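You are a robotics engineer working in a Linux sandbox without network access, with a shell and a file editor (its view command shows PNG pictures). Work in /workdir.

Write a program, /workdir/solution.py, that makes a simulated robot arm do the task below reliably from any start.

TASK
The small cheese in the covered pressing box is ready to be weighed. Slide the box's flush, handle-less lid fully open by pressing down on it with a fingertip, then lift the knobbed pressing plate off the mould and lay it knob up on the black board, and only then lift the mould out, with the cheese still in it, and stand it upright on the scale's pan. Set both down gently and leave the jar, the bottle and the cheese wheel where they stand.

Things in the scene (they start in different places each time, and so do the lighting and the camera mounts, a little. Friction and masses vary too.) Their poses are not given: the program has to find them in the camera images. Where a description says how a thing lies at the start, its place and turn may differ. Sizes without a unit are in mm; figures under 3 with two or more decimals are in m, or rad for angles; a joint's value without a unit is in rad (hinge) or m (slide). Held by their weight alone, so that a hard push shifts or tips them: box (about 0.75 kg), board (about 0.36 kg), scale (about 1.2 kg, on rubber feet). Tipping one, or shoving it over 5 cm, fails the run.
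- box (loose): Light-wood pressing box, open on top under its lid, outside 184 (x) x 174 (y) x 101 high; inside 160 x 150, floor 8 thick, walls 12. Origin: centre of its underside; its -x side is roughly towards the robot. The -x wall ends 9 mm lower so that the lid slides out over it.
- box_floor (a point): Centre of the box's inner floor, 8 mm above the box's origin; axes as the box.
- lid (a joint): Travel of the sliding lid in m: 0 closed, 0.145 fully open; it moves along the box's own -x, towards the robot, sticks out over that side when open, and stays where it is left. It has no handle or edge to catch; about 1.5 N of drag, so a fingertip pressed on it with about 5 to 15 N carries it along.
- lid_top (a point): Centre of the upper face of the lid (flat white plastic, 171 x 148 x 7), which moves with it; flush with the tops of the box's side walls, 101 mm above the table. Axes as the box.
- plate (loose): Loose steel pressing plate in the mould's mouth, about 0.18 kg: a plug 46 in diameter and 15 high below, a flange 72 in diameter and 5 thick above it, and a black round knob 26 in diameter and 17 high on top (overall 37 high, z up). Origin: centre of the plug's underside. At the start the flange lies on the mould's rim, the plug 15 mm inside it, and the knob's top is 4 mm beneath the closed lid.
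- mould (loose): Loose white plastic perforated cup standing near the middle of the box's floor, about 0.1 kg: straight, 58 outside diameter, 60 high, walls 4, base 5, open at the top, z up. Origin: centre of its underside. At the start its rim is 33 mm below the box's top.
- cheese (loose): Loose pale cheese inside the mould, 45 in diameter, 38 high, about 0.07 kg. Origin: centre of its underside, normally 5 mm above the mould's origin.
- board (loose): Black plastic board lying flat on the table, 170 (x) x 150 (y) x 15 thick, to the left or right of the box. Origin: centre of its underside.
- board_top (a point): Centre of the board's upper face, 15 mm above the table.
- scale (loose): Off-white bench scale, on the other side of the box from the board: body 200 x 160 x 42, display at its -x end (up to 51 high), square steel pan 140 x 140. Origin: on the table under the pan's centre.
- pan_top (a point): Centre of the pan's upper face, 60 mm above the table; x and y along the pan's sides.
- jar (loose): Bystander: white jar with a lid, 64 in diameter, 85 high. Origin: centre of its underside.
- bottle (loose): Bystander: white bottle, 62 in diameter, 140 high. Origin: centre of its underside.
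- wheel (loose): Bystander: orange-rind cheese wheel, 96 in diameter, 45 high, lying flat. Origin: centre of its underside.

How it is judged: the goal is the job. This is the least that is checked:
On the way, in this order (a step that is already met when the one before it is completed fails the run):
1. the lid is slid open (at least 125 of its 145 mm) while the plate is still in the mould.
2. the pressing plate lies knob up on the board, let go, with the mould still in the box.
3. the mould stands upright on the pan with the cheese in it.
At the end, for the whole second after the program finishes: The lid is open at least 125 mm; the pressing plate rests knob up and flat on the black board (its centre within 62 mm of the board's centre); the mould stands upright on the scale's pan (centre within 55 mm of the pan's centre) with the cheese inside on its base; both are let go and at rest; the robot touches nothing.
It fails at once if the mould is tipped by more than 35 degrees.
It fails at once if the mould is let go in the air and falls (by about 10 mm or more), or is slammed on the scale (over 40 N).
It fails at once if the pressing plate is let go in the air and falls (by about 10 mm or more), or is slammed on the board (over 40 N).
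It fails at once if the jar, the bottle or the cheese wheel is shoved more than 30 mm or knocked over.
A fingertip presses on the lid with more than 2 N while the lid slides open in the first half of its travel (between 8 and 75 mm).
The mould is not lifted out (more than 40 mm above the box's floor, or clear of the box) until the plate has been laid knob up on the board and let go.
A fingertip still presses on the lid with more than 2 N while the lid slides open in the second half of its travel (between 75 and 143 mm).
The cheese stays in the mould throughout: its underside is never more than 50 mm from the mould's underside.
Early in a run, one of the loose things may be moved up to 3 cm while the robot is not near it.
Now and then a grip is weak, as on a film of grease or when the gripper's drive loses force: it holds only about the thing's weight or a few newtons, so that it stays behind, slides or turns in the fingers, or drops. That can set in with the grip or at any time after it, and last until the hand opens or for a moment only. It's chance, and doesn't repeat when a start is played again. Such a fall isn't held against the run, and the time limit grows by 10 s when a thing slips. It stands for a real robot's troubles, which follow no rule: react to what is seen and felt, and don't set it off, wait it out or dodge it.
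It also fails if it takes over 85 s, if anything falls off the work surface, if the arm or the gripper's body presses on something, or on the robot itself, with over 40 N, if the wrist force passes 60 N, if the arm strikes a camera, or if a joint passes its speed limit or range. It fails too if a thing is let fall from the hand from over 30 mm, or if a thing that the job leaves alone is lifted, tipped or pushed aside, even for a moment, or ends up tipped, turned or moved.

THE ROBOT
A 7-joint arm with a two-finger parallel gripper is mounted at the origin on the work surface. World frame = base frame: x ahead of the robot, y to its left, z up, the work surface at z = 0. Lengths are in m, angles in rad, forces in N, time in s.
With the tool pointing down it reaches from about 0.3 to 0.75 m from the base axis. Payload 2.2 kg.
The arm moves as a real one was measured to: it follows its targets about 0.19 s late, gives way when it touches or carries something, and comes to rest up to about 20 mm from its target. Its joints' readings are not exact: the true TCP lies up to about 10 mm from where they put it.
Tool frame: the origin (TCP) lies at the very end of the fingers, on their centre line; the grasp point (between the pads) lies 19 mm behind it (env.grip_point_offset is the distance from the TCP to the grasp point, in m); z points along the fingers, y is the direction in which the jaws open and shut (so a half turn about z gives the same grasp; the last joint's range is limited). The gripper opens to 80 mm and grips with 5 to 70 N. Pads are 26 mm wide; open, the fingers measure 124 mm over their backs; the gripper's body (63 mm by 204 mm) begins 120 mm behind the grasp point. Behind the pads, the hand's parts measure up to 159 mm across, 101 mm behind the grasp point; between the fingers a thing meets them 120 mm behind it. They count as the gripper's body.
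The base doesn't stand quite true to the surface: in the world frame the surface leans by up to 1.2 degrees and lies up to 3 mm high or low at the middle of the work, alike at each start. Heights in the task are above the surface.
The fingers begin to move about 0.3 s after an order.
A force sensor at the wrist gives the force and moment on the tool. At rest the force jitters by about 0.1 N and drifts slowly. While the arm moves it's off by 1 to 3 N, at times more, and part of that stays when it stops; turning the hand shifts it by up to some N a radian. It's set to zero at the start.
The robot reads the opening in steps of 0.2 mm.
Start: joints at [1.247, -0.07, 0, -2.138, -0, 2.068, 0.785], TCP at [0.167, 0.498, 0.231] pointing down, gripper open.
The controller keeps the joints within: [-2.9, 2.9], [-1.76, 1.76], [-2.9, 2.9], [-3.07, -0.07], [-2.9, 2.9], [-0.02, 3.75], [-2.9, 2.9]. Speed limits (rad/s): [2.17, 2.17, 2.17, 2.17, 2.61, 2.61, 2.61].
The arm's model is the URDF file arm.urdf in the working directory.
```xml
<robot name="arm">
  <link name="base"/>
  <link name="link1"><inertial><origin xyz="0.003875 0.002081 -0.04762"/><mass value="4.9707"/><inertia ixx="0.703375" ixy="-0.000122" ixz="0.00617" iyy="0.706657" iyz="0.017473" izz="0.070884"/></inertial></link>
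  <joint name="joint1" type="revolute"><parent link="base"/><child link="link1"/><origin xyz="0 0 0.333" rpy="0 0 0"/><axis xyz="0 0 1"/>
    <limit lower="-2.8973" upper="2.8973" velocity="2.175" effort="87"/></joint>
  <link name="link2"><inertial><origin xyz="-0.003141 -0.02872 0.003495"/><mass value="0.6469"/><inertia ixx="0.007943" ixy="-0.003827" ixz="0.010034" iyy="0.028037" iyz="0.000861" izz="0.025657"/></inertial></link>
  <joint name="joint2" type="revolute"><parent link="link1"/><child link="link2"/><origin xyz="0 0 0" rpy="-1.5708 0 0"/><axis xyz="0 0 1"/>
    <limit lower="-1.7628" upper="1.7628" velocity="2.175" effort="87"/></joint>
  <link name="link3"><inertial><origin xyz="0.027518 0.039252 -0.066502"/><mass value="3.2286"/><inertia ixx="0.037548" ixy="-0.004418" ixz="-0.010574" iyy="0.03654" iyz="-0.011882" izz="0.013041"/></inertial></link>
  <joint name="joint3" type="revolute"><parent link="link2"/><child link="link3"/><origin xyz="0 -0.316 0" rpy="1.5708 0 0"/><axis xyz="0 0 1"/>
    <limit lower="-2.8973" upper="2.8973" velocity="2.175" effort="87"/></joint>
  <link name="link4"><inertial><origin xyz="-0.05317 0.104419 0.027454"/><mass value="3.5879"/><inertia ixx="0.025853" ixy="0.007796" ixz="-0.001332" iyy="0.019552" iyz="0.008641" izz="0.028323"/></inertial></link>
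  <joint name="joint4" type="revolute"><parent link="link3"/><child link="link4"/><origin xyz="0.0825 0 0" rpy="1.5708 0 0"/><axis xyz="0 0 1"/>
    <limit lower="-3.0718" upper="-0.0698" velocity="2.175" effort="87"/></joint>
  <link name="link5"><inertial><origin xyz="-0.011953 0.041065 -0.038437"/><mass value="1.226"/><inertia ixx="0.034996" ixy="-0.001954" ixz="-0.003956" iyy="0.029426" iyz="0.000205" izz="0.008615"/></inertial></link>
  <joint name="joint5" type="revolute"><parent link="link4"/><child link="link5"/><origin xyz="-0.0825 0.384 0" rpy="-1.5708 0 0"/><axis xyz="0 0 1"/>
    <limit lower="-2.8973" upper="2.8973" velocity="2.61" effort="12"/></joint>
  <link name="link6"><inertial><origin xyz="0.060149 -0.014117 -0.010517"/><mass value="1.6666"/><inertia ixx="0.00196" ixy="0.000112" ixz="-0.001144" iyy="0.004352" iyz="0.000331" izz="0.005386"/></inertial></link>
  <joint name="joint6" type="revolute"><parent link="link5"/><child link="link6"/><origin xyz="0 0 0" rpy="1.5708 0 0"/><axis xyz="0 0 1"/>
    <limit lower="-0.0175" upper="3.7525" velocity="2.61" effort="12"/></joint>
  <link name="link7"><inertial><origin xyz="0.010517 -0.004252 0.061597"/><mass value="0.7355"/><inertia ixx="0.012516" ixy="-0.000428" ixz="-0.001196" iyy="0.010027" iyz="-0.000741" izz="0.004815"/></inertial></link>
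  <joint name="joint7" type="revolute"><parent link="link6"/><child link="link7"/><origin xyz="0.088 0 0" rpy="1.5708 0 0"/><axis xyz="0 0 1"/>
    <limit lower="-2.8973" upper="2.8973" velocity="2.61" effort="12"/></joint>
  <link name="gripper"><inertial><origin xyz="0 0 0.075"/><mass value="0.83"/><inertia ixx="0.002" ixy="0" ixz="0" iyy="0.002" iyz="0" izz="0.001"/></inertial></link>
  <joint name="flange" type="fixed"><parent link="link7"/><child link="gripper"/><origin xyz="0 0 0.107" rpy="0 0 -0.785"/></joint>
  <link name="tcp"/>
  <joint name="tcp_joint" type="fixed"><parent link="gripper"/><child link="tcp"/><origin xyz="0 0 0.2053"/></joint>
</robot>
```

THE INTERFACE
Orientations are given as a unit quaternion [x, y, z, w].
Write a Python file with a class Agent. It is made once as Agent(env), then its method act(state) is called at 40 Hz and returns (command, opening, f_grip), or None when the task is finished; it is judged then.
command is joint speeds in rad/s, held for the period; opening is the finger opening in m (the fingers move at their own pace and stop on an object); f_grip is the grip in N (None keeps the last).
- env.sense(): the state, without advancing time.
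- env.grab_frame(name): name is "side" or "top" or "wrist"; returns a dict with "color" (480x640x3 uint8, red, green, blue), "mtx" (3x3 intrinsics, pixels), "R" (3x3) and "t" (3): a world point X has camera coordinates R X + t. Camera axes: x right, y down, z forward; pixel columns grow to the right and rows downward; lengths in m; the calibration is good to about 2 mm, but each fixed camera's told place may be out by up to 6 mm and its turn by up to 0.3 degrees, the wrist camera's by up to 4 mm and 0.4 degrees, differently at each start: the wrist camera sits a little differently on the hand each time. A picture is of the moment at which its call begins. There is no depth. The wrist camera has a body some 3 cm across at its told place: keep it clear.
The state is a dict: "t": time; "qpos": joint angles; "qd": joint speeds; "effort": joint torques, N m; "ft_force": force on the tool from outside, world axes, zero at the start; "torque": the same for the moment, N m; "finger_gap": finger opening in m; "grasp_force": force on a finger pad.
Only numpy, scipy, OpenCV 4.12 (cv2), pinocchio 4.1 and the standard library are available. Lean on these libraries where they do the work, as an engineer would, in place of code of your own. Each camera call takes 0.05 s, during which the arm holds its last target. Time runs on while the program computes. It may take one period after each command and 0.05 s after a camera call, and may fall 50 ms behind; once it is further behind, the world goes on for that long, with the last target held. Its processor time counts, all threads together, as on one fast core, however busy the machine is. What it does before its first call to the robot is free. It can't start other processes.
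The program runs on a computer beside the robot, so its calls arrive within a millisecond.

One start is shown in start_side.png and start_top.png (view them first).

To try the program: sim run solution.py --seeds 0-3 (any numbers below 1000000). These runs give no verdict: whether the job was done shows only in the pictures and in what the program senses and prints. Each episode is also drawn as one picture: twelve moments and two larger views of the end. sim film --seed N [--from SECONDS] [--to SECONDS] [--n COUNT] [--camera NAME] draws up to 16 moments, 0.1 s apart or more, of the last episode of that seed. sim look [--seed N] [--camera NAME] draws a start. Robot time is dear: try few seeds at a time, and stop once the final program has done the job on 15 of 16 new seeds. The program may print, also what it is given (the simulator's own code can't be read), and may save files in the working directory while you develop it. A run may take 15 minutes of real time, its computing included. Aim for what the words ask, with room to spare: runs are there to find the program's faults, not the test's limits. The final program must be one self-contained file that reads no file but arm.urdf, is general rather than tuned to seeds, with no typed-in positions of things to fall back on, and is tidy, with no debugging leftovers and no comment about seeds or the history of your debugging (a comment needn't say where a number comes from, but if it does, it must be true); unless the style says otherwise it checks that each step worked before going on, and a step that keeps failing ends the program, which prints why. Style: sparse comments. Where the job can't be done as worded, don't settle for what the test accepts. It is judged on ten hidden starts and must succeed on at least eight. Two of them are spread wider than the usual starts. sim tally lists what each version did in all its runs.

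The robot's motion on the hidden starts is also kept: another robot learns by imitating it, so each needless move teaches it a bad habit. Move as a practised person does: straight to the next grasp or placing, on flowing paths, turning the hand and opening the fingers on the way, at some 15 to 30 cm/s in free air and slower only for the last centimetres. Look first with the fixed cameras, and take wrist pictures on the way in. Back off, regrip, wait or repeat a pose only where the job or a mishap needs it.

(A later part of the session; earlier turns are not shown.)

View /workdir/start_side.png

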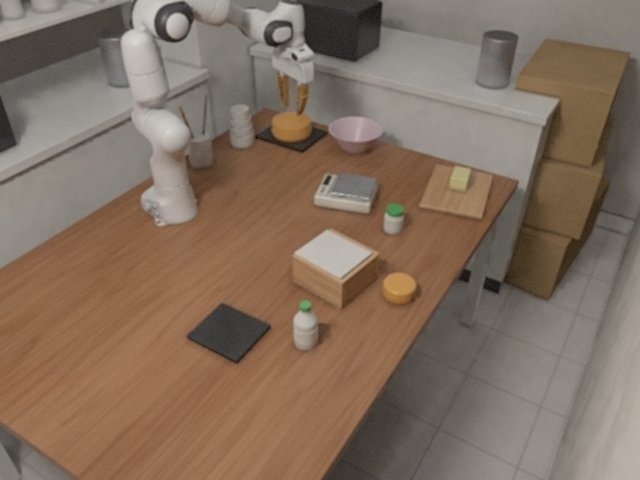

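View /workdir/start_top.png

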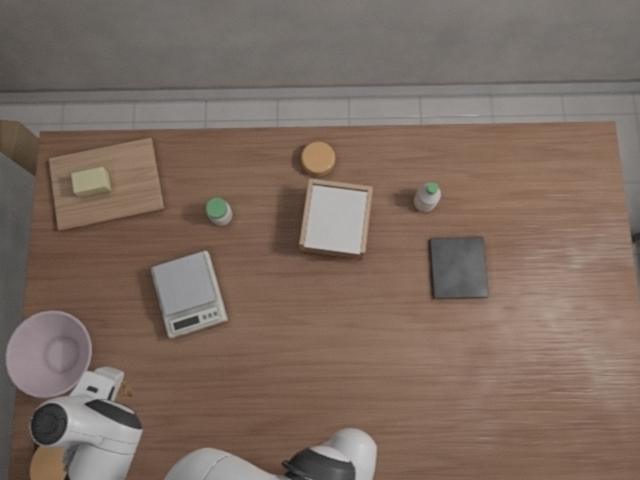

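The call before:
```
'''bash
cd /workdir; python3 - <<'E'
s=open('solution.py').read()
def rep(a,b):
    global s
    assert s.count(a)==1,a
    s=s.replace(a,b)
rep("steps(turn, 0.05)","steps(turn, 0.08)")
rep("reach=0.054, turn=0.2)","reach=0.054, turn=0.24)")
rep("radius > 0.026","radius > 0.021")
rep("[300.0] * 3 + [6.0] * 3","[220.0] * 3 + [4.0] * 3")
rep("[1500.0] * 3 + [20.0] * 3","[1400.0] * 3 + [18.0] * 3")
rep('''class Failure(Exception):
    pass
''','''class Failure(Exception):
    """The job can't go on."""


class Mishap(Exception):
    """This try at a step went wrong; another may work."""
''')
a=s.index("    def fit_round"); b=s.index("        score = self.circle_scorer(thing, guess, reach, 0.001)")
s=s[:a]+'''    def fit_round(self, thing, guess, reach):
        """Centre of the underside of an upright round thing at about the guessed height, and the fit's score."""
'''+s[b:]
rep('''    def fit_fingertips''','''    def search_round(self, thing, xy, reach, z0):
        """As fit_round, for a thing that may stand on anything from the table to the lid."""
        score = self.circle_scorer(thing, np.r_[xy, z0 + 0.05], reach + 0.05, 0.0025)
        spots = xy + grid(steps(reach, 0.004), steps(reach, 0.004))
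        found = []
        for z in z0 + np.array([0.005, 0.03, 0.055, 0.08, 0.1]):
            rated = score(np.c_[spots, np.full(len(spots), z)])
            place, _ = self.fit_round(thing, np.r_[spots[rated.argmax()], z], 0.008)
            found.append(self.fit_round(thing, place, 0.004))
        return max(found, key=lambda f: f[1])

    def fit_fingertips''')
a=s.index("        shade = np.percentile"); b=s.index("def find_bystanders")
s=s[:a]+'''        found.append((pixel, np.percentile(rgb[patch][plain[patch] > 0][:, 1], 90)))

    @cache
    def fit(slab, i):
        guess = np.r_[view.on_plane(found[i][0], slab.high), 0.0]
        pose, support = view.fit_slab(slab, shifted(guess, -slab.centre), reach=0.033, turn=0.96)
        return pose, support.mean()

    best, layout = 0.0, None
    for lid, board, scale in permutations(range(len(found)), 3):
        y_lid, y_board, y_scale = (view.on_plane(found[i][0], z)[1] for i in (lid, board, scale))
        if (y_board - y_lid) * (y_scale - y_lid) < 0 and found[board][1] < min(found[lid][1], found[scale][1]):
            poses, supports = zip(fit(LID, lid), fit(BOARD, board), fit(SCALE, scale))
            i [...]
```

View /workdir/pics/t.png

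```text
0.073 [(array([ 0.637, -0.124,  0.05 ]), array([0.497, 0.321], dtype=float32)), (array([ 0.564,  0.298, -0.35 ]), array([0.384, 0.443], dtype=float32)), (array([ 0.509, -0.363,  0.27 ]), array([0.546, 0.541], dtype=float32))] [(array([0.747, 0.253]), 0.085), (array([ 0.691, -0.294]), 0.14)]
0.046 [(array([ 0.525, -0.008, -0.255]), array([0.497, 0.359], dtype=float32)), (array([ 0.503, -0.221, -0.11 ]), array([0.355, 0.413], dtype=float32)), (array([ 0.424,  0.225, -0.13 ]), array([0.627, 0.568], dtype=float32))] [(array([0.743, 0.271]), 0.085), (array([ 0.702, -0.2  ]), 0.14)]
0.038 [(array([0.575, 0.105, 0.27 ]), array([0.405, 0.326], dtype=float32)), (array([ 0.556, -0.284,  0.19 ]), array([0.387, 0.357], dtype=float32)), (array([0.412, 0.407, 0.32 ]), array([0.597, 0.576], dtype=float32))] [(array([ 0.732, -0.296]), 0.14), (array([0.67, 0.27]), 0.085)]
0.045 [(array([ 0.562,  0.079, -0.29 ]), array([0.395, 0.344], dtype=float32)), (array([ 0.403,  0.294, -0.335]), array([0.51 , 0.441], dtype=float32)), (array([ 0.499, -0.425,  0.08 ]), array([0.647, 0.634], dtype=float32))] [(array([ 0.716, -0.249]), 0.14), (array([0.702, 0.304]), 0.085)]
0.037 [(array([ 0.598,  0.026, -0.13 ]), array([0.364, 0.314], dtype=float32)), (array([ 0.565, -0.344,  0.045]), array([0.351, 0.378], dtype=float32)), (array([0.382, 0.455, 0.115]), array([0.418, 0.422], dtype=float32))] [(array([ 0.725, -0.331]), 0.14), (array([0.698, 0.324]), 0.085)]
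0.048 [(array([ 0.532,  0.112, -0.255]), array([0.501, 0.371], dtype=float32)), (array([0.635, 0.33 , 0.115]), array([0.343, 0.359], dtype=float32)), (array([ 0.497, -0.274, -0.015]), array([0.566, 0.505], dtype=float32))] [(array([0.832, 0.385]), 0.085), (array([ 0.742, -0.262]), 0.14)]
0.045 [(array([ 0.657,  0.079, -0.08 ]), array([0.387, 0.323], dtype=float32)), (array([ 0.35 , -0.322,  0.11 ]), array([0.387, 0.3  ], dtype=float32)), (array([0.407, 0.424, 0.19 ]), array([0.585, 0.518], dtype=float32))] [(array([ 0.753, -0.308]), 0.14), (array([0.727, 0.253]), 0.085)]
0.049 [(array([ 0.639, -0.066, -0.16 ]), array([0.446, 0.35 ], dtype=float32)), (array([ 0.527,  0.44 , -0.195]), array([0.506, 0.39 ], dtype=float32)), (array([ 0.496, -0.438, -0.32 ]), array([0.559, 0.547], dtype=float32))] [(array([0.739, 0.327]), 0.085), (array([ 0.717, -0.312]), 0.14)]
0.045 [(array([ 0.552, -0.021,  0.175]), array([0.339, 0.319], dtype=float32)), (array([ 0.474, -0.339,  0.29 ]), array([0.474, 0.389], dtype=float32)), (array([ 0.445,  0.376, -0.35 ]), array([0.586, 0.556], dtype=float32))] [(array([ 0.707, -0.288]), 0.14), (array([0.693, 0.218]), 0.085)]
0.047 [(array([ 0.565, -0.093,  0.16 ]), array([0.484, 0.373], dtype=float32)), (array([ 0.543,  0.277, -0.16 ]), array([0.331, 0.437], dtype=float32)), (array([ 0.407, -0.384,  0.27 ]), array([0.577, 0.594], dtype=float32))] [(array([0.731, 0.277]), 0.085), (array([ 0.675, -0.266]), 0.14)]
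0.039 [(array([ 0.598, -0.037, -0.21 ]), array([0.355, 0.369], dtype=float32)), (array([ 0.493, -0.313, -0.205]), array([0.345, 0.337], dtype=float32)), (array([0.454, 0.385, 0.015]), array([0.533, 0.503], dtype=float32))] [(array([ 0.724, -0.255]), 0.14), (array([0.704, 0.252]), 0.085)]
0.053 [(array([ 0.638,  0.049, -0.275]), array([0.434, 0.345], dtype=float32)), (array([ 0.354, -0.424,  0.35 ]), array([0.468, 0.358], dtype=float32)), (array([ 0.48 ,  0.406, -0.11 ]), array([0.66 , 0.587], dtype=float32))] [(array([ 0.688, -0.294]), 0.14), (array([0.66 , 0.312]), 0.085)]
dict_values([array([0.575, 0.105, 0.27 ]), array([ 0.556, -0.284,  0.19 ]), array([0.412, 0.407, 0.32 ])])
seed 1: ran (20.07 s, 0.05 s of it while the program computed)
  peaks (forces smoothed over 0.04 s; joint_speed as a share of its limit): {'wrist_N': 9.49, 'joint_speed': 0.45}
  printed:
    Done.
    log 592018437597 z0 0.0028 lid 0.1440 shift [-3.6  3.6  0. ] off [array([ 1., -1.]), array([ 1., -1.])]
seed 1 drawn, picture: /workdir/pics/film_14_1.png
1 run
0.000 [166.8 497.  228.3] [0. 0. 0. 0.] [0. 0. 0.] gap 80.5 sq 0.0 push 0.0 [0. 0. 0.]
0.150 [166.8 497.  228.3] [ 0.  0.  0. -0.] [0.1 0.  0. ] gap 80.5 sq 0.0 push 0.0 [-0. -0. -0.]
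0.250 [167.  496.9 228.3] [-0.  -0.  -0.1 -0. ] [-0.4  0.6 -0.2] gap 80.5 sq 0.0 push 0.0 [-0.  0. -0.]
0.350 [170.5 494.  228.3] [ 0.1 -0.3 -1.  -1.2] [-1.7  0.9  0.5] gap 80.2 sq 0.0 push 0.0 [-0.   0.   0.1]
0.450 [181.4 485.2 228.3] [ 0.5  0.5 -1.9 -3.3] [-2.2  1.  -0. ] gap 77.9 sq 0.0 push 0.0 [-0.1  0.   0.3]
0.550 [199.6 470.4 228.3] [ 0.7  1.1 -2.1 -4.3] [-0.3  2.6  1.1] gap 69.1 sq 0.0 push 0.0 [-0.1 -0.1  0.6]
0.650 [221.2 452.9 228.3] [ 0.8  0.6 -1.6 -4.3] [-0.5 -0.1 -1.8] gap 59.3 sq 0.0 push 0.0 [-0.3 -0.2  0.9]
0.750 [242.9 435.3 228.3] [ 1.  -0.4 -0.8 -4.4] [-0.1  0.4 -2.5] gap 49.4 sq 0.0 push 0.0 [-0.4 -0.2  1. ]
0.850 [264.6 417.6 228.3] [ 0.8 -1.  -0.1 -4.1] [-1.9 -1.1 -0.8] gap 39.3 sq 0.0 push 0.0 [-0.5 -0.1  1.1]
0.950 [286.4 400.  228.3] [ 0.2 -1.1  0.2 -3.5] [-0.9 -0.6 -0. ] gap 29.3 sq 0.0 push 0.0 [-0.6  0.   1. ]
1.050 [308.1 382.4 228.3] [-0.3 -0.8  0.3 -2.9] [-2.6 -0.4  1.7] gap 19.4 sq 0.0 push 0.0 [-0.6  0.2  1. ]
1.150 [329.9 364.7 228.3] [-0.7 -0.7  0.2 -2.4] [-3.4 -1.7 -1.8] gap 9.3 sq 0.0 push 0.0 [-0.5  0.3  1. ]
1.250 [351.6 347.1 228.3] [-0.7 -0.5 -0.1 -2.1] [-1.9 -0.6  0.1] gap 1.5 sq 0.0 push 0.0 [-0.4  0.3  1. ]
1.350 [373.4 329.5 228.3] [-0.3 -0.2 -0.2 -2. ] [-2.2 -0.8  0.7] gap 0.5 sq 0.0 push 0.0 [-0.3  0.4  1. ]
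1.450 [395.1 311.8 228.3] [ 0.2  0.2 -0.2 -1.7] [-0.4  0.4 -0.8] gap 0.5 sq 0.0 push 0.0 [-0.3  0.4  1. ]
1.550 [416.9 294.2 228.3] [ 0.7  0.4 -0.3 -1.5] [-2.8 -0.   0.3] gap 0.5 sq 0.0 push 0.0 [-0.4  0.3  1. ]
1.650 [438.6 276.5 228.3] [ 0.9  0.6 -0.5 -1.3] [-3.8  1.3 -0.6] gap 0.5 sq 0.0 push 0.0 [-0.5  0.3  1.1]
1.750 [460.4 258.9 228.3] [ 0.5  0.3 -0.7 -1.1] [-3.6 -0.2 -0.9] gap 0.5 sq 0.0 push 0.0 [-0.6  0.2  1.2]
1.850 [482.1 241.3 228.2] [ 0.   0.1 -0.7 -1.5] [-2.5 -0.2  3.5] gap 0.5 sq 0.0 push 0.0 [-0.6  0.2  1.3]
1.950 [503.9 223.6 225.9] [-0.2  0.1 -0.5 -2. ] [-1.7  0.2  0.1] gap 0.5 sq 0.0 push 0.0 [-0.6  0.1  1.4]
2.100 [536.5 197.2 210.2] [ 0.1 -0.3 -0.1 -1.7] [-2.8 -1.2  0.3] gap 0.5 sq 0.0 push 0.0 [-0.6  0.2  1.4]
2.200 [558.5 179.  191.9] [-0.4 -0.2  0.3 -0.5] [-3.   1.5 -1.6] gap 0.5 sq 0.0 push 0.0 [-0.6  0.2  1.4]
2.300 [582.8 156.3 171.9] [-0.6  0.3  0.6 -1.2] [-2.6  0.5  0.5] gap 0.5 sq 0.0 push 0.0 [-0.5  0.2  1.3]
2.400 [619.8 119.4 143.6] [-1.   0.9  1.   0.8] [-3.  -3.2  1.4] gap 0.5 sq 0.0 push 0.0 [-0.4  0.1  1.2]
2.550 [634.5 106.2 131. ] [-0.  -0.   1.   0.8] [-3.4 -1.5 -2. ] gap 0.5 sq 0.0 push 0.0 [-0.3  0.   1.1]
2.650 [640.2 101.4 125.5] [ 1.  -0.5  0.4  0.6] [-3.4 -1.2  0.1] gap 0.5 sq 0.0 push 0.0 [-0.4  0.1  1. ]
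2.750 [640.4 100.7 123.7] [ 0.8 -0.4 -0.7  1.1] [-4.5 -0.7  0.5] gap 0.5 sq 0.0 push 0.0 [-0.5  0.2  1. ]
2.850 [639.8 100.5 121.3] [-0.  -0.4 -0.9  1.2] [-4.5 -0.6  0.2] gap 0.5 sq 0.0 push 0.0 [-0.6  0.2  1.1]
2.950 [639.6 100.4 118. ] [-0.1 -0.5 -0.4  1.1] [-5.3 -0.7  0. ] gap 0.5 sq 0.0 push 0.0 [-0.6  0.3  1.2]
3.050 [639.6 100.4 114.5] [ 0.3 -0.3  0.1  1.2] [-4.7 -1.1 -0.2] gap 0.5 sq 0.0 push 0.0 [-0.6  0.3  1.2]
3.150 [639.6 100.4 111. ] [ 0.5 -0.4  0.3  1.1] [-4.4 -0.6  0.5] gap 0.5 sq 0.0 push 0.0 [-0.7  0.4  1.2]
3.250 [639.6 100.4 107.5] [ 0.3 -0.4  0.1  1.1] [-4.3 -0.2 -0.5] gap 0.5 sq 0.0 push 0.0 [-0.7  0.4  1.1]
3.350 [639.6 100.4 103.3] [ 0.3 -0.4  1.   1.1] [-6.9 -1.2  9. ] gap 0.5 sq 5.6 push 0.0 [-0.7  0.5  1.1]
3.450 [639.6 100.4 103.3] [ 0.8 -0.2  1.4  1.3] [-5.9 -0.6  4.7] gap 0.5 sq 2.5 push 0.0 [-0.9  0.5  0.9]
3.600 [639.6 100.4 104. ] [ 0.6 -0.2  0.6  1.3] [-4.  -0.6  4.9] gap 0.5 sq 3.0 push -6.6 [-1.   0.5  0.9]
3.700 [639.5 100.4 104.2] [ 0.5 -0.2  0.1  1.2] [-3.3 -0.6  6.6] gap 0.5 sq 3.4 push -7.2 [-1.   0.6  0.9]
3.800 [637.3  99.8 104.3] [2.1 0.3 0.  1.4] [-1.8 -0.6  7.5] gap 0.5 sq 3.8 push -7.6 [-1.2  0.6  0.9]
3.900 [630.6  97.9 104.3] [ 3.8  1.  -0.1  0.8] [-2.3 -1.2  7.6] gap 0.5 sq 4.0 push -7.9 [-1.7  0.5  0.9]
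4.000 [619.3  94.8 104.2] [ 4.   1.2 -0.1 -0.6] [-2.4 -0.6  8. ] gap 0.5 sq 4.4 push -8.3 [-2.2  0.3  0.9]
4.100 [605.9  91.1 104. ] [ 2.8  0.9 -0.2 -0.9] [-3.  -0.7  9.2] gap 0.5 sq 4.7 push -8.0 [-2.7  0.1  0.9]
4.200 [592.4  87.4 103.9] [ 1.1  0.7 -0.1 -0.8] [-2.8 -1.3  9.1] gap 0.5 sq 4.5 push -7.7 [-2.9  0.   0.9]
4.300 [578.9  83.6 103.8] [-0.1  0.6 -0.1 -0.6] [-1.7 -0.5  8.4] gap 0.5 sq 4.3 push -7.7 [-3.  -0.   0.9]
4.400 [565.4  79.9 103.7] [-0.4  0.7 -0.1 -0.2] [-3.  0. 10.] gap 0.5 sq 4.3 push -7.3 [-2.9 -0.1  0.9]
4.500 [551.9  76.2 103.6] [-0.2  0.9 -0.1  0. ] [-2.7  0.5  9.2] gap 0.5 sq 4.2 push -7.0 [-2.9 -0.3  0.9]
4.600 [538.4  72.4 103.5] [-0.   1.1 -0.1  0.2] [-1.8 -0.4  8.9] gap 0.5 sq 4.1 push -6.8 [-2.9 -0.4  0.9]
4.700 [524.9  68.7 103.4] [-0.   1.3 -0.1  0.4] [-2.  -0.9  7.1] gap 0.5 sq 4.0 push -6.9 [-2.9 -0.6  0.9]
4.800 [512.2  65.2 103.3] [-0.2  1.4 -0.1  0.5] [-3.7  0.3  8.9] gap 0.5 sq 4.1 push -6.8 [-2.9 -0.8  0.9]
4.900 [503.   62.6 103.3] [-0.7  1.4 -0.1  0.4] [-4.1  0.4  8.2] gap 0.5 sq 4.1 push -6.8 [-2.8 -1.   0.9]
5.000 [498.7  61.4 103.3] [ 0.3  1.7  0.  -0.4] [-1.8  0.1  6. ] gap 0.5 sq 2.8 push -7.3 [-2.8 -1.2  0.9]
5.100 [498.   61.2 103.2] [ 1.1  1.9 -0.1 -0.4] [-1.5  0.9  7.5] gap 0.5 sq 3.9 push -7.5 [-2.9 -1.4  0.9]
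5.250 [499.   63.1 103.2] [-0.   0.  -0.  -0.4] [-1.6  0.7  7.6] gap 0.5 sq 3.8 push 0.0 [-2.9 -1.4  0.9]
5.350 [499.   63.1 103.6] [-0.2 -0.   0.5 -0.4] [-4.  -1.4  0.3] gap 0.5 sq 0.2 push 0.0 [-2.9 -1.4  0.9]
5.450 [499.1  63.1 107.4] [-4.1 -0.5 -1.6 -0.3] [-5.  -0.8 -1.2] gap 0.5 sq 0.0 push 0.0 [-2.5 -1.4  1. ]
5.550 [502.5  64.1 115.5] [-5.  -1.1 -3.5 -0.2] [-5.6 -1.4  0. ] gap 4.6 sq 0.0 push 0.0 [-1.9 -1.3  1.4]
5.650 [514.5  67.6 123.9] [-3.  -1.6 -3.  -0.7] [-5.1 -1.1 -0.8] gap 13.7 sq 0.0 push 0.0 [-1.3 -1.1  1.8]
5.750 [535.8  73.7 128.2] [-0.9 -1.6 -0.6 -0.8] [-5.4  1.6 -0.1] gap 23.6 sq 0.0 push 0.0 [-1.1 -0.8  2.1]
5.850 [560.8  81.  127.2] [-0.4 -1.   1.9 -0.7] [-3.7 -0.3  0.9] gap 33.6 sq 0.0 push 0.0 [-1.  -0.7  1.9]
5.950 [579.1  86.2 119.7] [-0.1 -0.2  2.8 -0.7] [-4.2  0.   0.9] gap 43.0 sq 0.0 push 0.0 [-1.  -0.6  1.5]
6.100 [589.   89.1  97.2] [-0.5 -0.1  0.7 -0. ] [-4.6 -0.4 -0.5] gap 45.8 sq 0.0 push 0.0 [-0.9 -0.6  1.4]
6.200 [589.2  89.   84.3] [-0.2 -0.1 -0.8 -0.2] [-5.1  0.2 -0.9] gap 46.0 sq 0.0 push 0.0 [-0.9 -0.6  1.4]
6.350 [589.2  87.3  77.9] [ 0.1  0.5 -1.3 -0.6] [-5.8 -0.4  0.6] gap 46.0 sq 0.8 push 0.0 [-0.9 -0.6  1.6]
6.450 [589.2  86.1  77.8] [ 0.4  0.7 -0.8 -0.7] [-4.4 -0.8 -0.1] gap 46.0 sq 0.0 push 0.0 [-0.9 -0.7  1.7]
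6.550 [589.2  85.9  77.8] [ 0.5  0.7 -0.8 -1. ] [-4.6 -0.4 -0.1] gap 46.0 sq 0.0 push 0.0 [-1.  -0.8  1.8]
6.650 [589.2  85.9  77.8] [ 0.5  0.7 -0.8 -1.1] [-4.8 -0.6 -0.1] gap 39.8 sq 0.0 push 0.0 [-1.1 -0.9  1.9]
6.750 [589.2  85.9  77.8] [ 0.5  0.7 -0.8 -1.1] [-4.6 -0.5  0.2] gap 30.3 sq 0.0 push 0.0 [-1.1 -1.   2. ]
6.850 [589.2  85.9  77.8] [ 0.5  0.7 -0.8 -1.1] [-4.6 -0.3 -0. ] gap 22.7 sq 35.0 push 1.8 [-1.2 -1.1  2.1]
7.000 [589.2  85.9  77.8] [ 0.5  0.7 -0.7 -1.1] [-4.5 -0.3 -0.6] gap 22.7 sq 35.0 push 1.8 [-1.3 -1.2  2.2]
7.100 [589.2  85.9  78.9] [ 0.6  0.7 -0.4 -1.2] [-4.9 -0.4 -2.4] gap 22.7 sq 35.0 push 1.8 [-1.3 -1.3  2.3]
7.200 [589.2  85.9  85.3] [ 0.3  0.5  0.1 -1.3] [-5.6 -0.2 -3.5] gap 22.7 sq 35.0 push 1.8 [-1.4 -1.4  2.3]
7.300 [589.2  85.8  98.9] [ 0.1  0.4  0.8 -1.6] [-4.9 -1.8 -3.3] gap 22.7 sq 35.0 push 1.8 [-1.4 -1.4  2.2]
7.400 [588.9  83.3 117.7] [-0.  -0.3  1.  -1.7] [-5.  -0.2 -1. ] gap 22.7 sq 35.0 push 1.8 [-1.4 -1.4  2.1]
7.500 [587.7  72.4 135. ] [-0.3 -1.1  1.1 -2.2] [-4.7  0.1  0.9] gap 22.7 sq 35.0 push 1.8 [-1.4 -1.3  1.9]
7.600 [585.4  51.7 145.9] [-0.5 -1.4  1.1 -2.8] [-4.9  0.5 -0.6] gap 22.7 sq 35.0 push 1.8 [-1.3 -1.1  1.8]
7.700 [582.4  24.6 149.8] [-0.5 -1.2  1.  -2.2] [-5.2 -1.6 -0.2] gap 22.7 sq 35.0 push 1.8 [-1.3 -0.9  1.6]
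7.800 [579.2  -3.2 150.1] [-0.8 -1.4  0.8 -1.6] [-6.1 -1.2  0.6] gap 22.7 sq 35.0 push 1.8 [-1.2 -0.7  1.5]
7.900 [576.1 -31.  150.1] [-0.8 -1.4  0.4 -1.2] [-5.3 -0.7 -1.1] gap 22.7 sq 35.0 push 1.8 [-1.1 -0.5  1.4]
8.000 [573.  -58.8 150.1] [-1.  -1.1  0.2 -0.8] [-5.7  0.1 -0.7] gap 22.7 sq 35.0 push 1.8 [-0.9 -0.4  1.4]
8.100 [569.9 -86.7 150.1] [-1.  -0.6  0.3 -0.3] [-6.2 -0.  -0.9] gap 22.7 sq 35.0 push 1.8 [-0.8 -0.2  1.4]
8.200 [ 566.8 -114.5  150.1] [-0.6 -0.2  0.8  0. ] [-4.7  1.4 -2.6] gap 22.7 sq 35.0 push 1.8 [-0.7 -0.2  1.3]
8.300 [ 563.7 -142.3  150.1] [ 0.2 -0.2  1.1  0.3] [-6.1  1.2 -0. ] gap 22.7 sq 35.0 push 1.8 [-0.7 -0.2  1.1]
8.400 [ 560.6 -170.2  150.1] [ 0.4 -0.2  0.9  0.4] [-3.7 -1.  -0.5] gap 22.7 sq 35.0 push 1.8 [-0.7 -0.1  1. ]
8.500 [ 557.5 -198.   149.7] [-0.1 -0.1  0.1  0.3] [-4.6 -0.6 -1.7] gap 22.7 sq 35.0 push 1.8 [-0.7 -0.1  0.9]
8.650 [ 552.8 -239.7  140.8] [-0.7 -0.4 -0.5  0.4] [-5.6 -1.4 -0.8] gap 22.7 sq 35.0 push 1.8 [-0.6 -0.1  1. ]
8.750 [ 549.9 -267.3  126. ] [-0.7  0.1  0.   0.2] [-4.3 -1.1 -0.7] gap 22.7 sq 35.0 push 1.8 [-0.5 -0.1  1. ]
8.850 [ 548.9 -293.4  106.7] [-0.1  0.4  0.9  1.3] [-4.8 -2.8 -1.2] gap 22.7 sq 35.0 push 1.8 [-0.5 -0.1  0.9]
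8.950 [ 550.1 -314.7   87.3] [0.1 0.5 1.4 2.5] [-5.7 -2.6 -3. ] gap 22.7 sq 35.0 push 1.8 [-0.5 -0.2  0.7]
9.100 [ 551.6 -325.1   67.8] [ 0.4 -0.9  0.7  2.4] [-4.9 -2.2 -2.9] gap 22.7 sq 35.0 push 1.8 [-0.5 -0.1  0.6]
9.200 [ 551.6 -325.3   63.3] [ 0.5 -0.9 -0.5  2.2] [-4.2 -0.5 -1.8] gap 22.7 sq 35.0 push 1.8 [-0.6  0.   0.6]
9.300 [ 550.7 -325.4   62.2] [ 0.2 -0.1 -1.2  2.2] [-4.3 -0.4 -1.4] gap 22.7 sq 35.0 push 1.8 [-0.6  0.1  0.8]
9.400 [ 549.4 -325.7   60.1] [ 0.6  0.7 -0.9  2.2] [-5.  -0.5 -1.8] gap 22.7 sq 35.0 push 1.8 [-0.7  0.   0.9]
9.500 [ 548.8 -325.8   56.9] [ 0.8  1.1 -0.1  2.1] [-5.  -0.5 -1.7] gap 22.7 sq 35.0 push 1.8 [-0.8 -0.1  1. ]
9.600 [ 548.7 -325.8   53.4] [1.1 0.9 0.7 2.1] [-4.9 -0.3 -1. ] gap 22.7 sq 35.0 push 1.8 [-0.9 -0.2  0.9]
9.700 [ 548.7 -325.8   49.9] [1.2 0.9 0.9 2.1] [-4.4 -0.8 -1. ] gap 22.7 sq 35.0 push 1.8 [-1.1 -0.4  0.8]
9.800 [ 548.7 -325.8   46.4] [1.  0.8 0.4 1.9] [-4.8 -1.1 -0.4] gap 22.7 sq 35.0 push 1.8 [-1.3 -0.5  0.7]
9.900 [ 548.7 -325.8   42.9] [ 0.8  0.6 -0.1  1.5] [-4.9 -0.9 -1.6] gap 22.7 sq 35.0 push 1.8 [-1.4 -0.6  0.7]
10.000 [ 548.7 -325.8   39.4] [ 0.6  0.3 -0.6  1.1] [-4.4 -0.4 -1.7] gap 22.7 sq 35.0 push 1.8 [-1.5 -0.6  0.7]
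10.100 [ 548.7 -325.8   35.9] [ 0.5 -0.  -0.6  0.8] [-4.1 -0.6 -1.6] gap 22.7 sq 35.0 push 1.8 [-1.6 -0.6  0.8]
10.200 [ 548.7 -325.8   32.4] [ 0.8 -0.3  1.   0.8] [-4.2 -0.7  1.6] gap 22.7 sq 35.0 push 0.0 [-1.6 -0.6  0.8]
10.300 [ 548.7 -325.8   32.4] [ 1.1 -0.4  1.   0.7] [-5.3 -0.4  2.6] gap 22.7 sq 35.0 push 0.0 [-1.8 -0.6  0.7]
10.400 [ 548.7 -325.8   32.4] [ 1.1 -0.4  1.   0.7] [-5.3 -0.   2.8] gap 22.7 sq 35.0 push 0.0 [-1.9 -0.5  0.5]
10.500 [ 548.7 -325.8   32.4] [ 1.1 -0.5  0.9  0.6] [-5.4 -0.2  2.8] gap 22.7 sq 35.0 push 0.0 [-2.1 -0.4  0.4]
10.600 [ 548.7 -325.8   32.4] [ 1.1 -0.5  1.   0.7] [-5.2 -0.3  2.8] gap 22.7 sq 35.0 push 0.0 [-2.3 -0.4  0.3]
10.700 [ 548.7 -325.8   32.4] [ 0.9 -0.4  0.8  0.7] [-4.8 -0.9  0.7] gap 26.7 sq 0.0 push 0.0 [-2.4 -0.3  0.1]
10.800 [ 548.7 -325.8   32.4] [ 0.4 -0.1  0.4  0.7] [-5.1 -0.2  3.5] gap 35.9 sq 1.7 push 0.0 [-2.5 -0.3  0.1]
10.950 [ 548.7 -325.8   32.4] [ 0.4 -0.1  0.4  0.7] [-4.8  0.2  3.8] gap 45.3 sq 1.8 push 0.0 [-2.5 -0.3  0. ]
11.050 [ 548.7 -325.8   32.9] [0.3 0.  0.4 0.7] [-4.7 -0.6  0.5] gap 46.0 sq 0.3 push 0.0 [-2.6 -0.2 -0. ]
11.150 [ 548.7 -325.8   37.7] [-1.   0.6 -1.2  0.5] [-4.5 -0.7 -1.6] gap 46.0 sq 0.0 push 0.0 [-2.5 -0.3  0.1]
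11.250 [ 548.7 -325.8   49.5] [-1.5  0.9 -3.3  0.5] [-4.1 -0.2 -0.8] gap 50.0 sq 0.0 push 0.0 [-2.3 -0.4  0.4]
11.350 [ 548.9 -324.5   67.5] [-1.4  0.4 -4.   0.6] [-4.5 -0.1 -0.7] gap 59.3 sq 0.0 push 0.0 [-2.1 -0.5  1. ]
11.450 [ 549.7 -316.1   87.4] [-0.8 -1.2 -2.6  0.2] [-4.8 -3.3 -1.2] gap 69.1 sq 0.0 push 0.0 [-2.  -0.4  1.4]
11.550 [ 551.5 -297.6  106.5] [-0.2 -2.1 -0.5  0.6] [-5.4 -3.5  2.3] gap 75.1 sq 0.0 push 0.0 [-1.9 -0.2  1.6]
11.650 [ 554.  -271.5  120.6] [-0.2 -1.4  0.9  0.9] [-5.3 -2.5  1.6] gap 76.0 sq 0.0 push 0.0 [-1.9  0.1  1.5]
11.750 [ 556.7 -243.6  127.5] [-0.7  0.5  0.8  1.2] [-4.6 -1.9  1.6] gap 76.0 sq 0.0 push 0.0 [-1.8  0.1  1.4]
11.850 [ 559.5 -215.8  128.8] [-1.1  2.   0.2  1.6] [-6.  -0.4  1.7] gap 76.0 sq 0.0 push 0.0 [-1.7 -0.1  1.3]
11.950 [ 562.2 -187.9  128.8] [-0.9  1.9 -0.5  1.5] [-3.8 -1.1  1.1] gap 76.0 sq 0.0 push 0.0 [-1.5 -0.4  1.4]
12.050 [ 564.9 -160.   128.8] [-0.6  0.8 -0.7  0.8] [-3.2 -0.8 -0.5] gap 76.0 sq 0.0 push 0.0 [-1.4 -0.6  1.5]
12.150 [ 567.6 -132.1  128.8] [-0.3 -0.3 -0.5  0.2] [-4.5 -0.5 -0.9] gap 76.0 sq 0.0 push 0.0 [-1.4 -0.6  1.6]
12.250 [ 570.3 -104.3  128.8] [-0.2 -0.6 -0.2  0.1] [-5.2  0.2  0.2] gap 76.0 sq 0.0 push 0.0 [-1.3 -0.5  1.6]
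12.350 [573.  -76.4 128.8] [-0.5 -0.2  0.1  0.3] [-3.5 -1.  -0.9] gap 76.0 sq 0.0 push 0.0 [-1.3 -0.4  1.6]
12.450 [575.8 -48.5 128.8] [-0.5  0.3  0.2  0.7] [-4.1 -0.5  0.5] gap 76.0 sq 0.0 push 0.0 [-1.2 -0.5  1.6]
12.550 [578.5 -20.7 128.8] [-0.6  0.7  0.4  0.9] [-3.8 -0.3  1.8] gap 76.0 sq 0.0 push 0.0 [-1.1 -0.5  1.5]
12.650 [582.5  21.1 128.8] [-0.2  0.5  0.6  0.6] [-4.2 -0.8  1.3] gap 76.0 sq 0.0 push 0.0 [-1.1 -0.6  1.5]
12.800 [585.2  48.7 128.6] [-0.3  0.5  0.4  0.4] [-4.4 -0.6  1. ] gap 76.0 sq 0.0 push 0.0 [-1.  -0.7  1.4]
12.900 [587.3  71.3 125. ] [-0.7 -0.2  0.1 -1.3] [-2.5  1.3  1.4] gap 76.0 sq 0.0 push 0.0 [-1.  -0.7  1.4]
13.050 [587.7  85.3 106.7] [-0.5 -0.2 -0.4 -2.9] [-5.2  0.9  1.4] gap 76.0 sq 0.0 push 0.0 [-0.9 -0.7  1.4]
13.150 [587.3  85.6  87.6] [-0.4 -0.1 -0.3 -3.2] [-5.   0.4  1.2] gap 76.0 sq 0.0 push 0.0 [-0.8 -0.6  1.5]
13.250 [587.7  85.5  67.6] [-0.1 -0.1  0.2 -3.1] [-3.5  0.3  0.3] gap 76.0 sq 0.0 push 0.0 [-0.8 -0.6  1.5]
13.350 [588.6  85.7  49.7] [ 0.2 -0.1  0.6 -3. ] [-3.9 -1.1 -1.4] gap 76.0 sq 0.0 push 0.0 [-0.8 -0.6  1.4]
13.450 [589.1  85.8  38. ] [ 0.3 -0.1  0.6 -3.1] [-5.1 -1.8 -0.9] gap 76.0 sq 0.0 push 0.0 [-0.8 -0.6  1.3]
13.600 [589.2  85.9  32.8] [-0.  -0.3 -0.3 -3.2] [-4.7 -1.  -0.5] gap 76.0 sq 0.0 push 0.0 [-0.9 -0.6  1.3]
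13.700 [589.2  85.9  32.8] [-0.1 -0.3 -0.3 -3.1] [-5.2 -0.8 -0.6] gap 76.0 sq 0.0 push 0.0 [-0.8 -0.5  1.3]
13.800 [589.2  85.9  32.8] [-0.  -0.2 -0.3 -3.1] [-4.7 -0.7 -0. ] gap 75.3 sq 0.0 push 0.0 [-0.8 -0.5  1.4]
13.900 [589.2  85.9  32.8] [-0.1 -0.2 -0.3 -3.1] [-4.6 -0.4  0.3] gap 67.5 sq 0.0 push 0.0 [-0.8 -0.5  1.4]
14.000 [589.2  85.9  32.8] [-0.  -0.2 -0.2 -3.1] [-4.8 -1.  -0.2] gap 57.9 sq 2.4 push 0.0 [-0.8 -0.4  1.5]
14.150 [589.2  85.9  32.8] [-0.  -0.2 -0.3 -3. ] [-4.6 -0.7 -0.2] gap 56.1 sq 30.0 push 1.7 [-0.8 -0.4  1.5]
14.250 [589.2  85.9  32.9] [ 0.1 -0.2 -0.3 -3.1] [-5.  -0.7 -1.9] gap 56.1 sq 30.0 push 1.7 [-0.8 -0.4  1.5]
14.350 [589.2  85.9  36.2] [ 0.6 -0.1 -0.5 -3.1] [-4.9 -0.8 -2.7] gap 56.1 sq 30.0 push 1.7 [-0.9 -0.4  1.6]
14.450 [589.2  85.9  46.2] [ 0.8 -0.  -0.9 -3. ] [-5.9  0.6 -3.7] gap 56.1 sq 30.0 push 1.7 [-1.  -0.3  1.7]
14.550 [589.2  85.9  72.8] [ 1.2 -0.  -0.8 -3.2] [-5.3  0.1 -2.8] gap 56.1 sq 30.0 push 1.7 [-1.1 -0.3  1.8]
14.700 [589.2  85.9  92.8] [ 1.1  0.   0.1 -3.2] [-3.7 -0.7 -2.3] gap 56.1 sq 30.0 push 1.7 [-1.3 -0.3  1.9]
14.850 [588.9  86.3 122.5] [-0.1  0.   0.5 -2. ] [-4.4 -1.3  0.4] gap 56.1 sq 30.0 push 1.7 [-1.4 -0.3  1.8]
14.950 [585.9  91.8 138.6] [-0.3 -0.2  0.5  1.9] [-4.9 -3.2 -1.4] gap 56.1 sq 30.0 push 1.7 [-1.3 -0.3  1.7]
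15.050 [578.1 105.8 147.7] [-0.1 -0.5  0.3  3.6] [-3.6 -2.  -0.2] gap 56.1 sq 30.0 push 1.7 [-1.3 -0.3  1.7]
15.150 [566.1 127.5 150.4] [ 0.1 -0.5  0.2  4.3] [-4.4 -2.5 -1.6] gap 56.1 sq 30.0 push 1.7 [-1.3 -0.2  1.7]
15.250 [552.5 152.  150.5] [-0.1  0.3  0.   4. ] [-5.1 -0.7 -2.2] gap 56.1 sq 30.0 push 1.7 [-1.3 -0.2  1.6]
15.350 [538.9 176.4 150.5] [-0.7  1.1 -0.3  4.1] [-3.8 -1.5 -1.8] gap 56.1 sq 30.0 push 1.7 [-1.2 -0.3  1.7]
15.450 [525.3 200.9 150.5] [-1.   1.4 -0.4  3.8] [-5.9 -0.7 -1.4] gap 56.1 sq 30.0 push 1.7 [-1.1 -0.5  1.7]
15.550 [511.7 225.4 150.5] [-0.9  0.9 -0.2  3.2] [-5.6 -0.3 -1.5] gap 56.1 sq 30.0 push 1.7 [-1.  -0.7  1.8]
15.650 [498.1 249.9 150.5] [-0.8  0.1  0.2  2.6] [-5.8 -0.5 -2.2] gap 56.1 sq 30.0 push 1.7 [-0.9 -0.7  1.8]
15.750 [484.5 274.3 150.5] [-0.5 -0.4  0.4  2. ] [-4.7  0.6 -4. ] gap 56.1 sq 30.0 push 1.7 [-0.8 -0.7  1.7]
15.850 [470.9 298.8 150.5] [-0.6 -0.5  0.4  1.9] [-5.2 -1.  -1.2] gap 56.1 sq 30.0 push 1.7 [-0.7 -0.6  1.7]
16.000 [450.5 335.5 150.5] [-0.5  0.3  0.5  2. ] [-3.2 -3.2 -0.6] gap 56.1 sq 30.0 push 1.7 [-0.6 -0.6  1.6]
16.100 [436.9 360.  148.6] [-0.6  0.4  0.3  2.1] [-6.6 -1.3 -1.8] gap 56.1 sq 30.0 push 1.7 [-0.5 -0.7  1.5]
16.200 [422.6 386.3 134.3] [-0.4 -0.4  0.5 -1.4] [-7.2  2.1 -0.4] gap 56.1 sq 30.0 push 1.7 [-0.5 -0.7  1.5]
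16.350 [421.1 389.7 120.4] [-0.3  0.3  0.5 -1.8] [-6.3  0.1 -2.4] gap 56.1 sq 30.0 push 1.7 [-0.4 -0.7  1.4]
16.450 [422.  388.9 111.1] [ 0.2  0.4  0.1 -1.6] [-4.8 -0.3 -2.8] gap 56.1 sq 30.0 push 1.7 [-0.4 -0.7  1.4]
16.550 [423.5 388.4 107.2] [ 0.6 -0.3 -0.7 -1.3] [-5.  -0.7 -2.4] gap 56.1 sq 30.0 push 1.7 [-0.5 -0.7  1.4]
16.650 [424.9 388.2 104.8] [ 0.5 -1.  -1.1 -1.6] [-4.6 -1.  -1.5] gap 56.1 sq 30.0 push 1.7 [-0.6 -0.6  1.6]
16.750 [425.3 388.1 101.5] [ 0.5 -0.7 -0.5 -1.8] [-5.2 -0.3 -1.3] gap 56.1 sq 30.0 push 1.7 [-0.6 -0.5  1.7]
16.850 [425.3 388.1  98. ] [ 1.1 -0.2  0.3 -1.8] [-4.3 -0.7 -2. ] gap 56.1 sq 30.0 push 1.7 [-0.7 -0.4  1.7]
16.950 [425.3 388.1  94.5] [ 1.2 -0.1  0.7 -1.8] [-4.6 -1.  -0.9] gap 56.1 sq 30.0 push 1.7 [-0.9 -0.4  1.6]
17.050 [425.3 388.1  91. ] [ 0.8 -0.5  0.4 -1.8] [-4.6 -0.7 -1.7] gap 56.1 sq 30.0 push 1.7 [-1.  -0.4  1.5]
17.150 [425.3 388.1  88. ] [ 0.7 -0.5  1.2 -1.8] [-4.5 -0.9  0.9] gap 56.1 sq 30.0 push 0.0 [-1.1 -0.3  1.4]
17.250 [425.3 388.1  88. ] [ 1.1 -0.2  1.2 -1.8] [-5.4 -1.1  2.7] gap 56.1 sq 30.0 push 0.0 [-1.3 -0.3  1.3]
17.350 [425.3 388.1  88. ] [ 1.1 -0.2  1.1 -1.8] [-5.5 -1.1  2.5] gap 56.1 sq 30.0 push 0.0 [-1.4 -0.2  1.1]
17.450 [425.3 388.1  88. ] [ 1.1 -0.2  1.2 -1.7] [-5.5 -1.   2.9] gap 56.1 sq 30.0 push 0.0 [-1.6 -0.2  0.9]
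17.550 [425.3 388.1  88. ] [ 1.1 -0.2  1.1 -1.8] [-5.5 -1.2  2.7] gap 56.1 sq 30.0 push 0.0 [-1.7 -0.2  0.8]
17.650 [425.3 388.1  88. ] [ 0.9 -0.3  1.  -1.7] [-4.9 -0.7 -0. ] gap 62.3 sq 0.0 push 0.0 [-1.9 -0.1  0.6]
17.800 [425.3 388.1  88. ] [ 0.2 -0.8  0.3 -1.5] [-4.8 -0.5 -0.1] gap 74.5 sq 0.0 push 0.0 [-1.9 -0.1  0.5]
17.900 [425.3 388.1  88. ] [-0.1 -0.9  0.1 -1.3] [-4.5 -0.4  0. ] gap 75.8 sq 0.0 push 0.0 [-1.9  0.1  0.5]
18.000 [425.3 388.1  90. ] [-0.3 -0.8 -0.9 -1. ] [-4.8 -0.6 -0.7] gap 76.0 sq 0.0 push 0.0 [-1.9  0.2  0.6]
18.100 [425.3 388.1  98.2] [-0.3 -0.7 -2.2 -0.8] [-4.  -0.6 -1.3] gap 76.0 sq 0.0 push 0.0 [-1.8  0.3  0.8]
18.200 [425.3 388.1 113.5] [ 0.1 -0.  -2.5 -0.5] [-3.9 -0.3 -0.4] gap 76.0 sq 0.0 push 0.0 [-1.8  0.3  1.2]
18.300 [425.3 388.1 133. ] [ 0.5  0.4 -1.8 -0.5] [-4.1  0.5 -0.4] gap 76.0 sq 0.0 push 0.0 [-1.9  0.3  1.5]
18.400 [425.3 388.1 152.5] [ 0.5  0.3 -0.5 -0.5] [-3.3 -1.3  0.5] gap 76.0 sq 0.0 push 0.0 [-2.   0.2  1.6]
18.500 [425.3 388.1 167.8] [-0.1 -0.2  0.4 -0.6] [-5.3 -0.4  2.2] gap 76.0 sq 0.0 push 0.0 [-2.   0.2  1.6]
18.600 [425.3 388.1 175.9] [-0.5 -0.5  0.8 -0.6] [-5.1 -0.6  1.1] gap 76.0 sq 0.0 push 0.0 [-1.9  0.3  1.5]
18.700 [425.3 388.1 178. ] [-0.5 -0.5  0.4 -0.5] [-4.4 -0.7  0.1] gap 76.0 sq 0.0 push 0.0 [-1.9  0.4  1.4]
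0.07 fit_slab lid [574.6 104.9 270. ] [406.3 325.2]
0.07 fit_slab board [ 556.4 -284.3  205. ] [366.1 362.1]
0.07 fit_slab scale [411.3 406.2 320. ] [603.7 574.4]
2.02 fit_slab lid [584.9  84.4 285. ] [564.2 408.7]
2.45 fit_slab lid [583.5  84.  285. ] [391.7 318.4]
3.55 fit_fingertips  [-3.6  3.6  0. ]
3.55 fit_slab lid [587.8  85.3 270. ] [367.8 226.3]
5.17 fit_slab lid [448.2  49.7 285. ] [468.9 363.4]
5.17 fit_round plate [589.2  89.2  52.8] 810.1542
6.03 fit_round plate [589.2  85.9  51.3] 665.9949
6.33 fit_slab board [ 546.  -300.4  145. ] [361.5 342.5]
6.90 in_hand plate [-0.7  0.6 21.3] [1.5 0.  0. ]
8.57 in_hand plate [ 0.8  0.6 21.3] [0. 0. 1.]
8.57 fit_slab board [ 551.7 -325.2  195. ] [475.8 471. ]
9.03 in_hand plate [ 0.8  0.6 21.3] [0. 0. 0.]
9.03 fit_slab board [ 548.7 -325.8  195. ] [426.6 472.6]
10.88 fit_round plate [ 549.5 -326.9    9.2] 427.81662
12.70 fit_round mould [587.2  85.4   7.8] 887.9775
13.00 fit_round mould [589.2  85.9   7.8] 867.40106
13.55 fit_slab scale [411.3 406.2 320. ] [618.5 594.7]
14.10 in_hand mould [ 0.1 -0.2 21.7] [2. 0. 0.]
14.60 in_hand mould [ 2.1 -0.2 21.7] [0. 0. 0.]
14.80 in_hand mould [ 2.1 -0.2 21.7] [0. 0. 0.]
15.97 in_hand mould [ 2.1 -0.2 21.7] [0. 0. 0.]
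15.97 fit_slab scale [421.9 388.7 365. ] [322.2 342.2]
16.25 in_hand mould [ 2.1 -0.2 21.7] [0. 0. 0.]
16.25 fit_slab scale [425.3 388.1 350. ] [361.8 445.7]
17.77 fit_round mould [425.9 387.3  62.9] 496.87717
```

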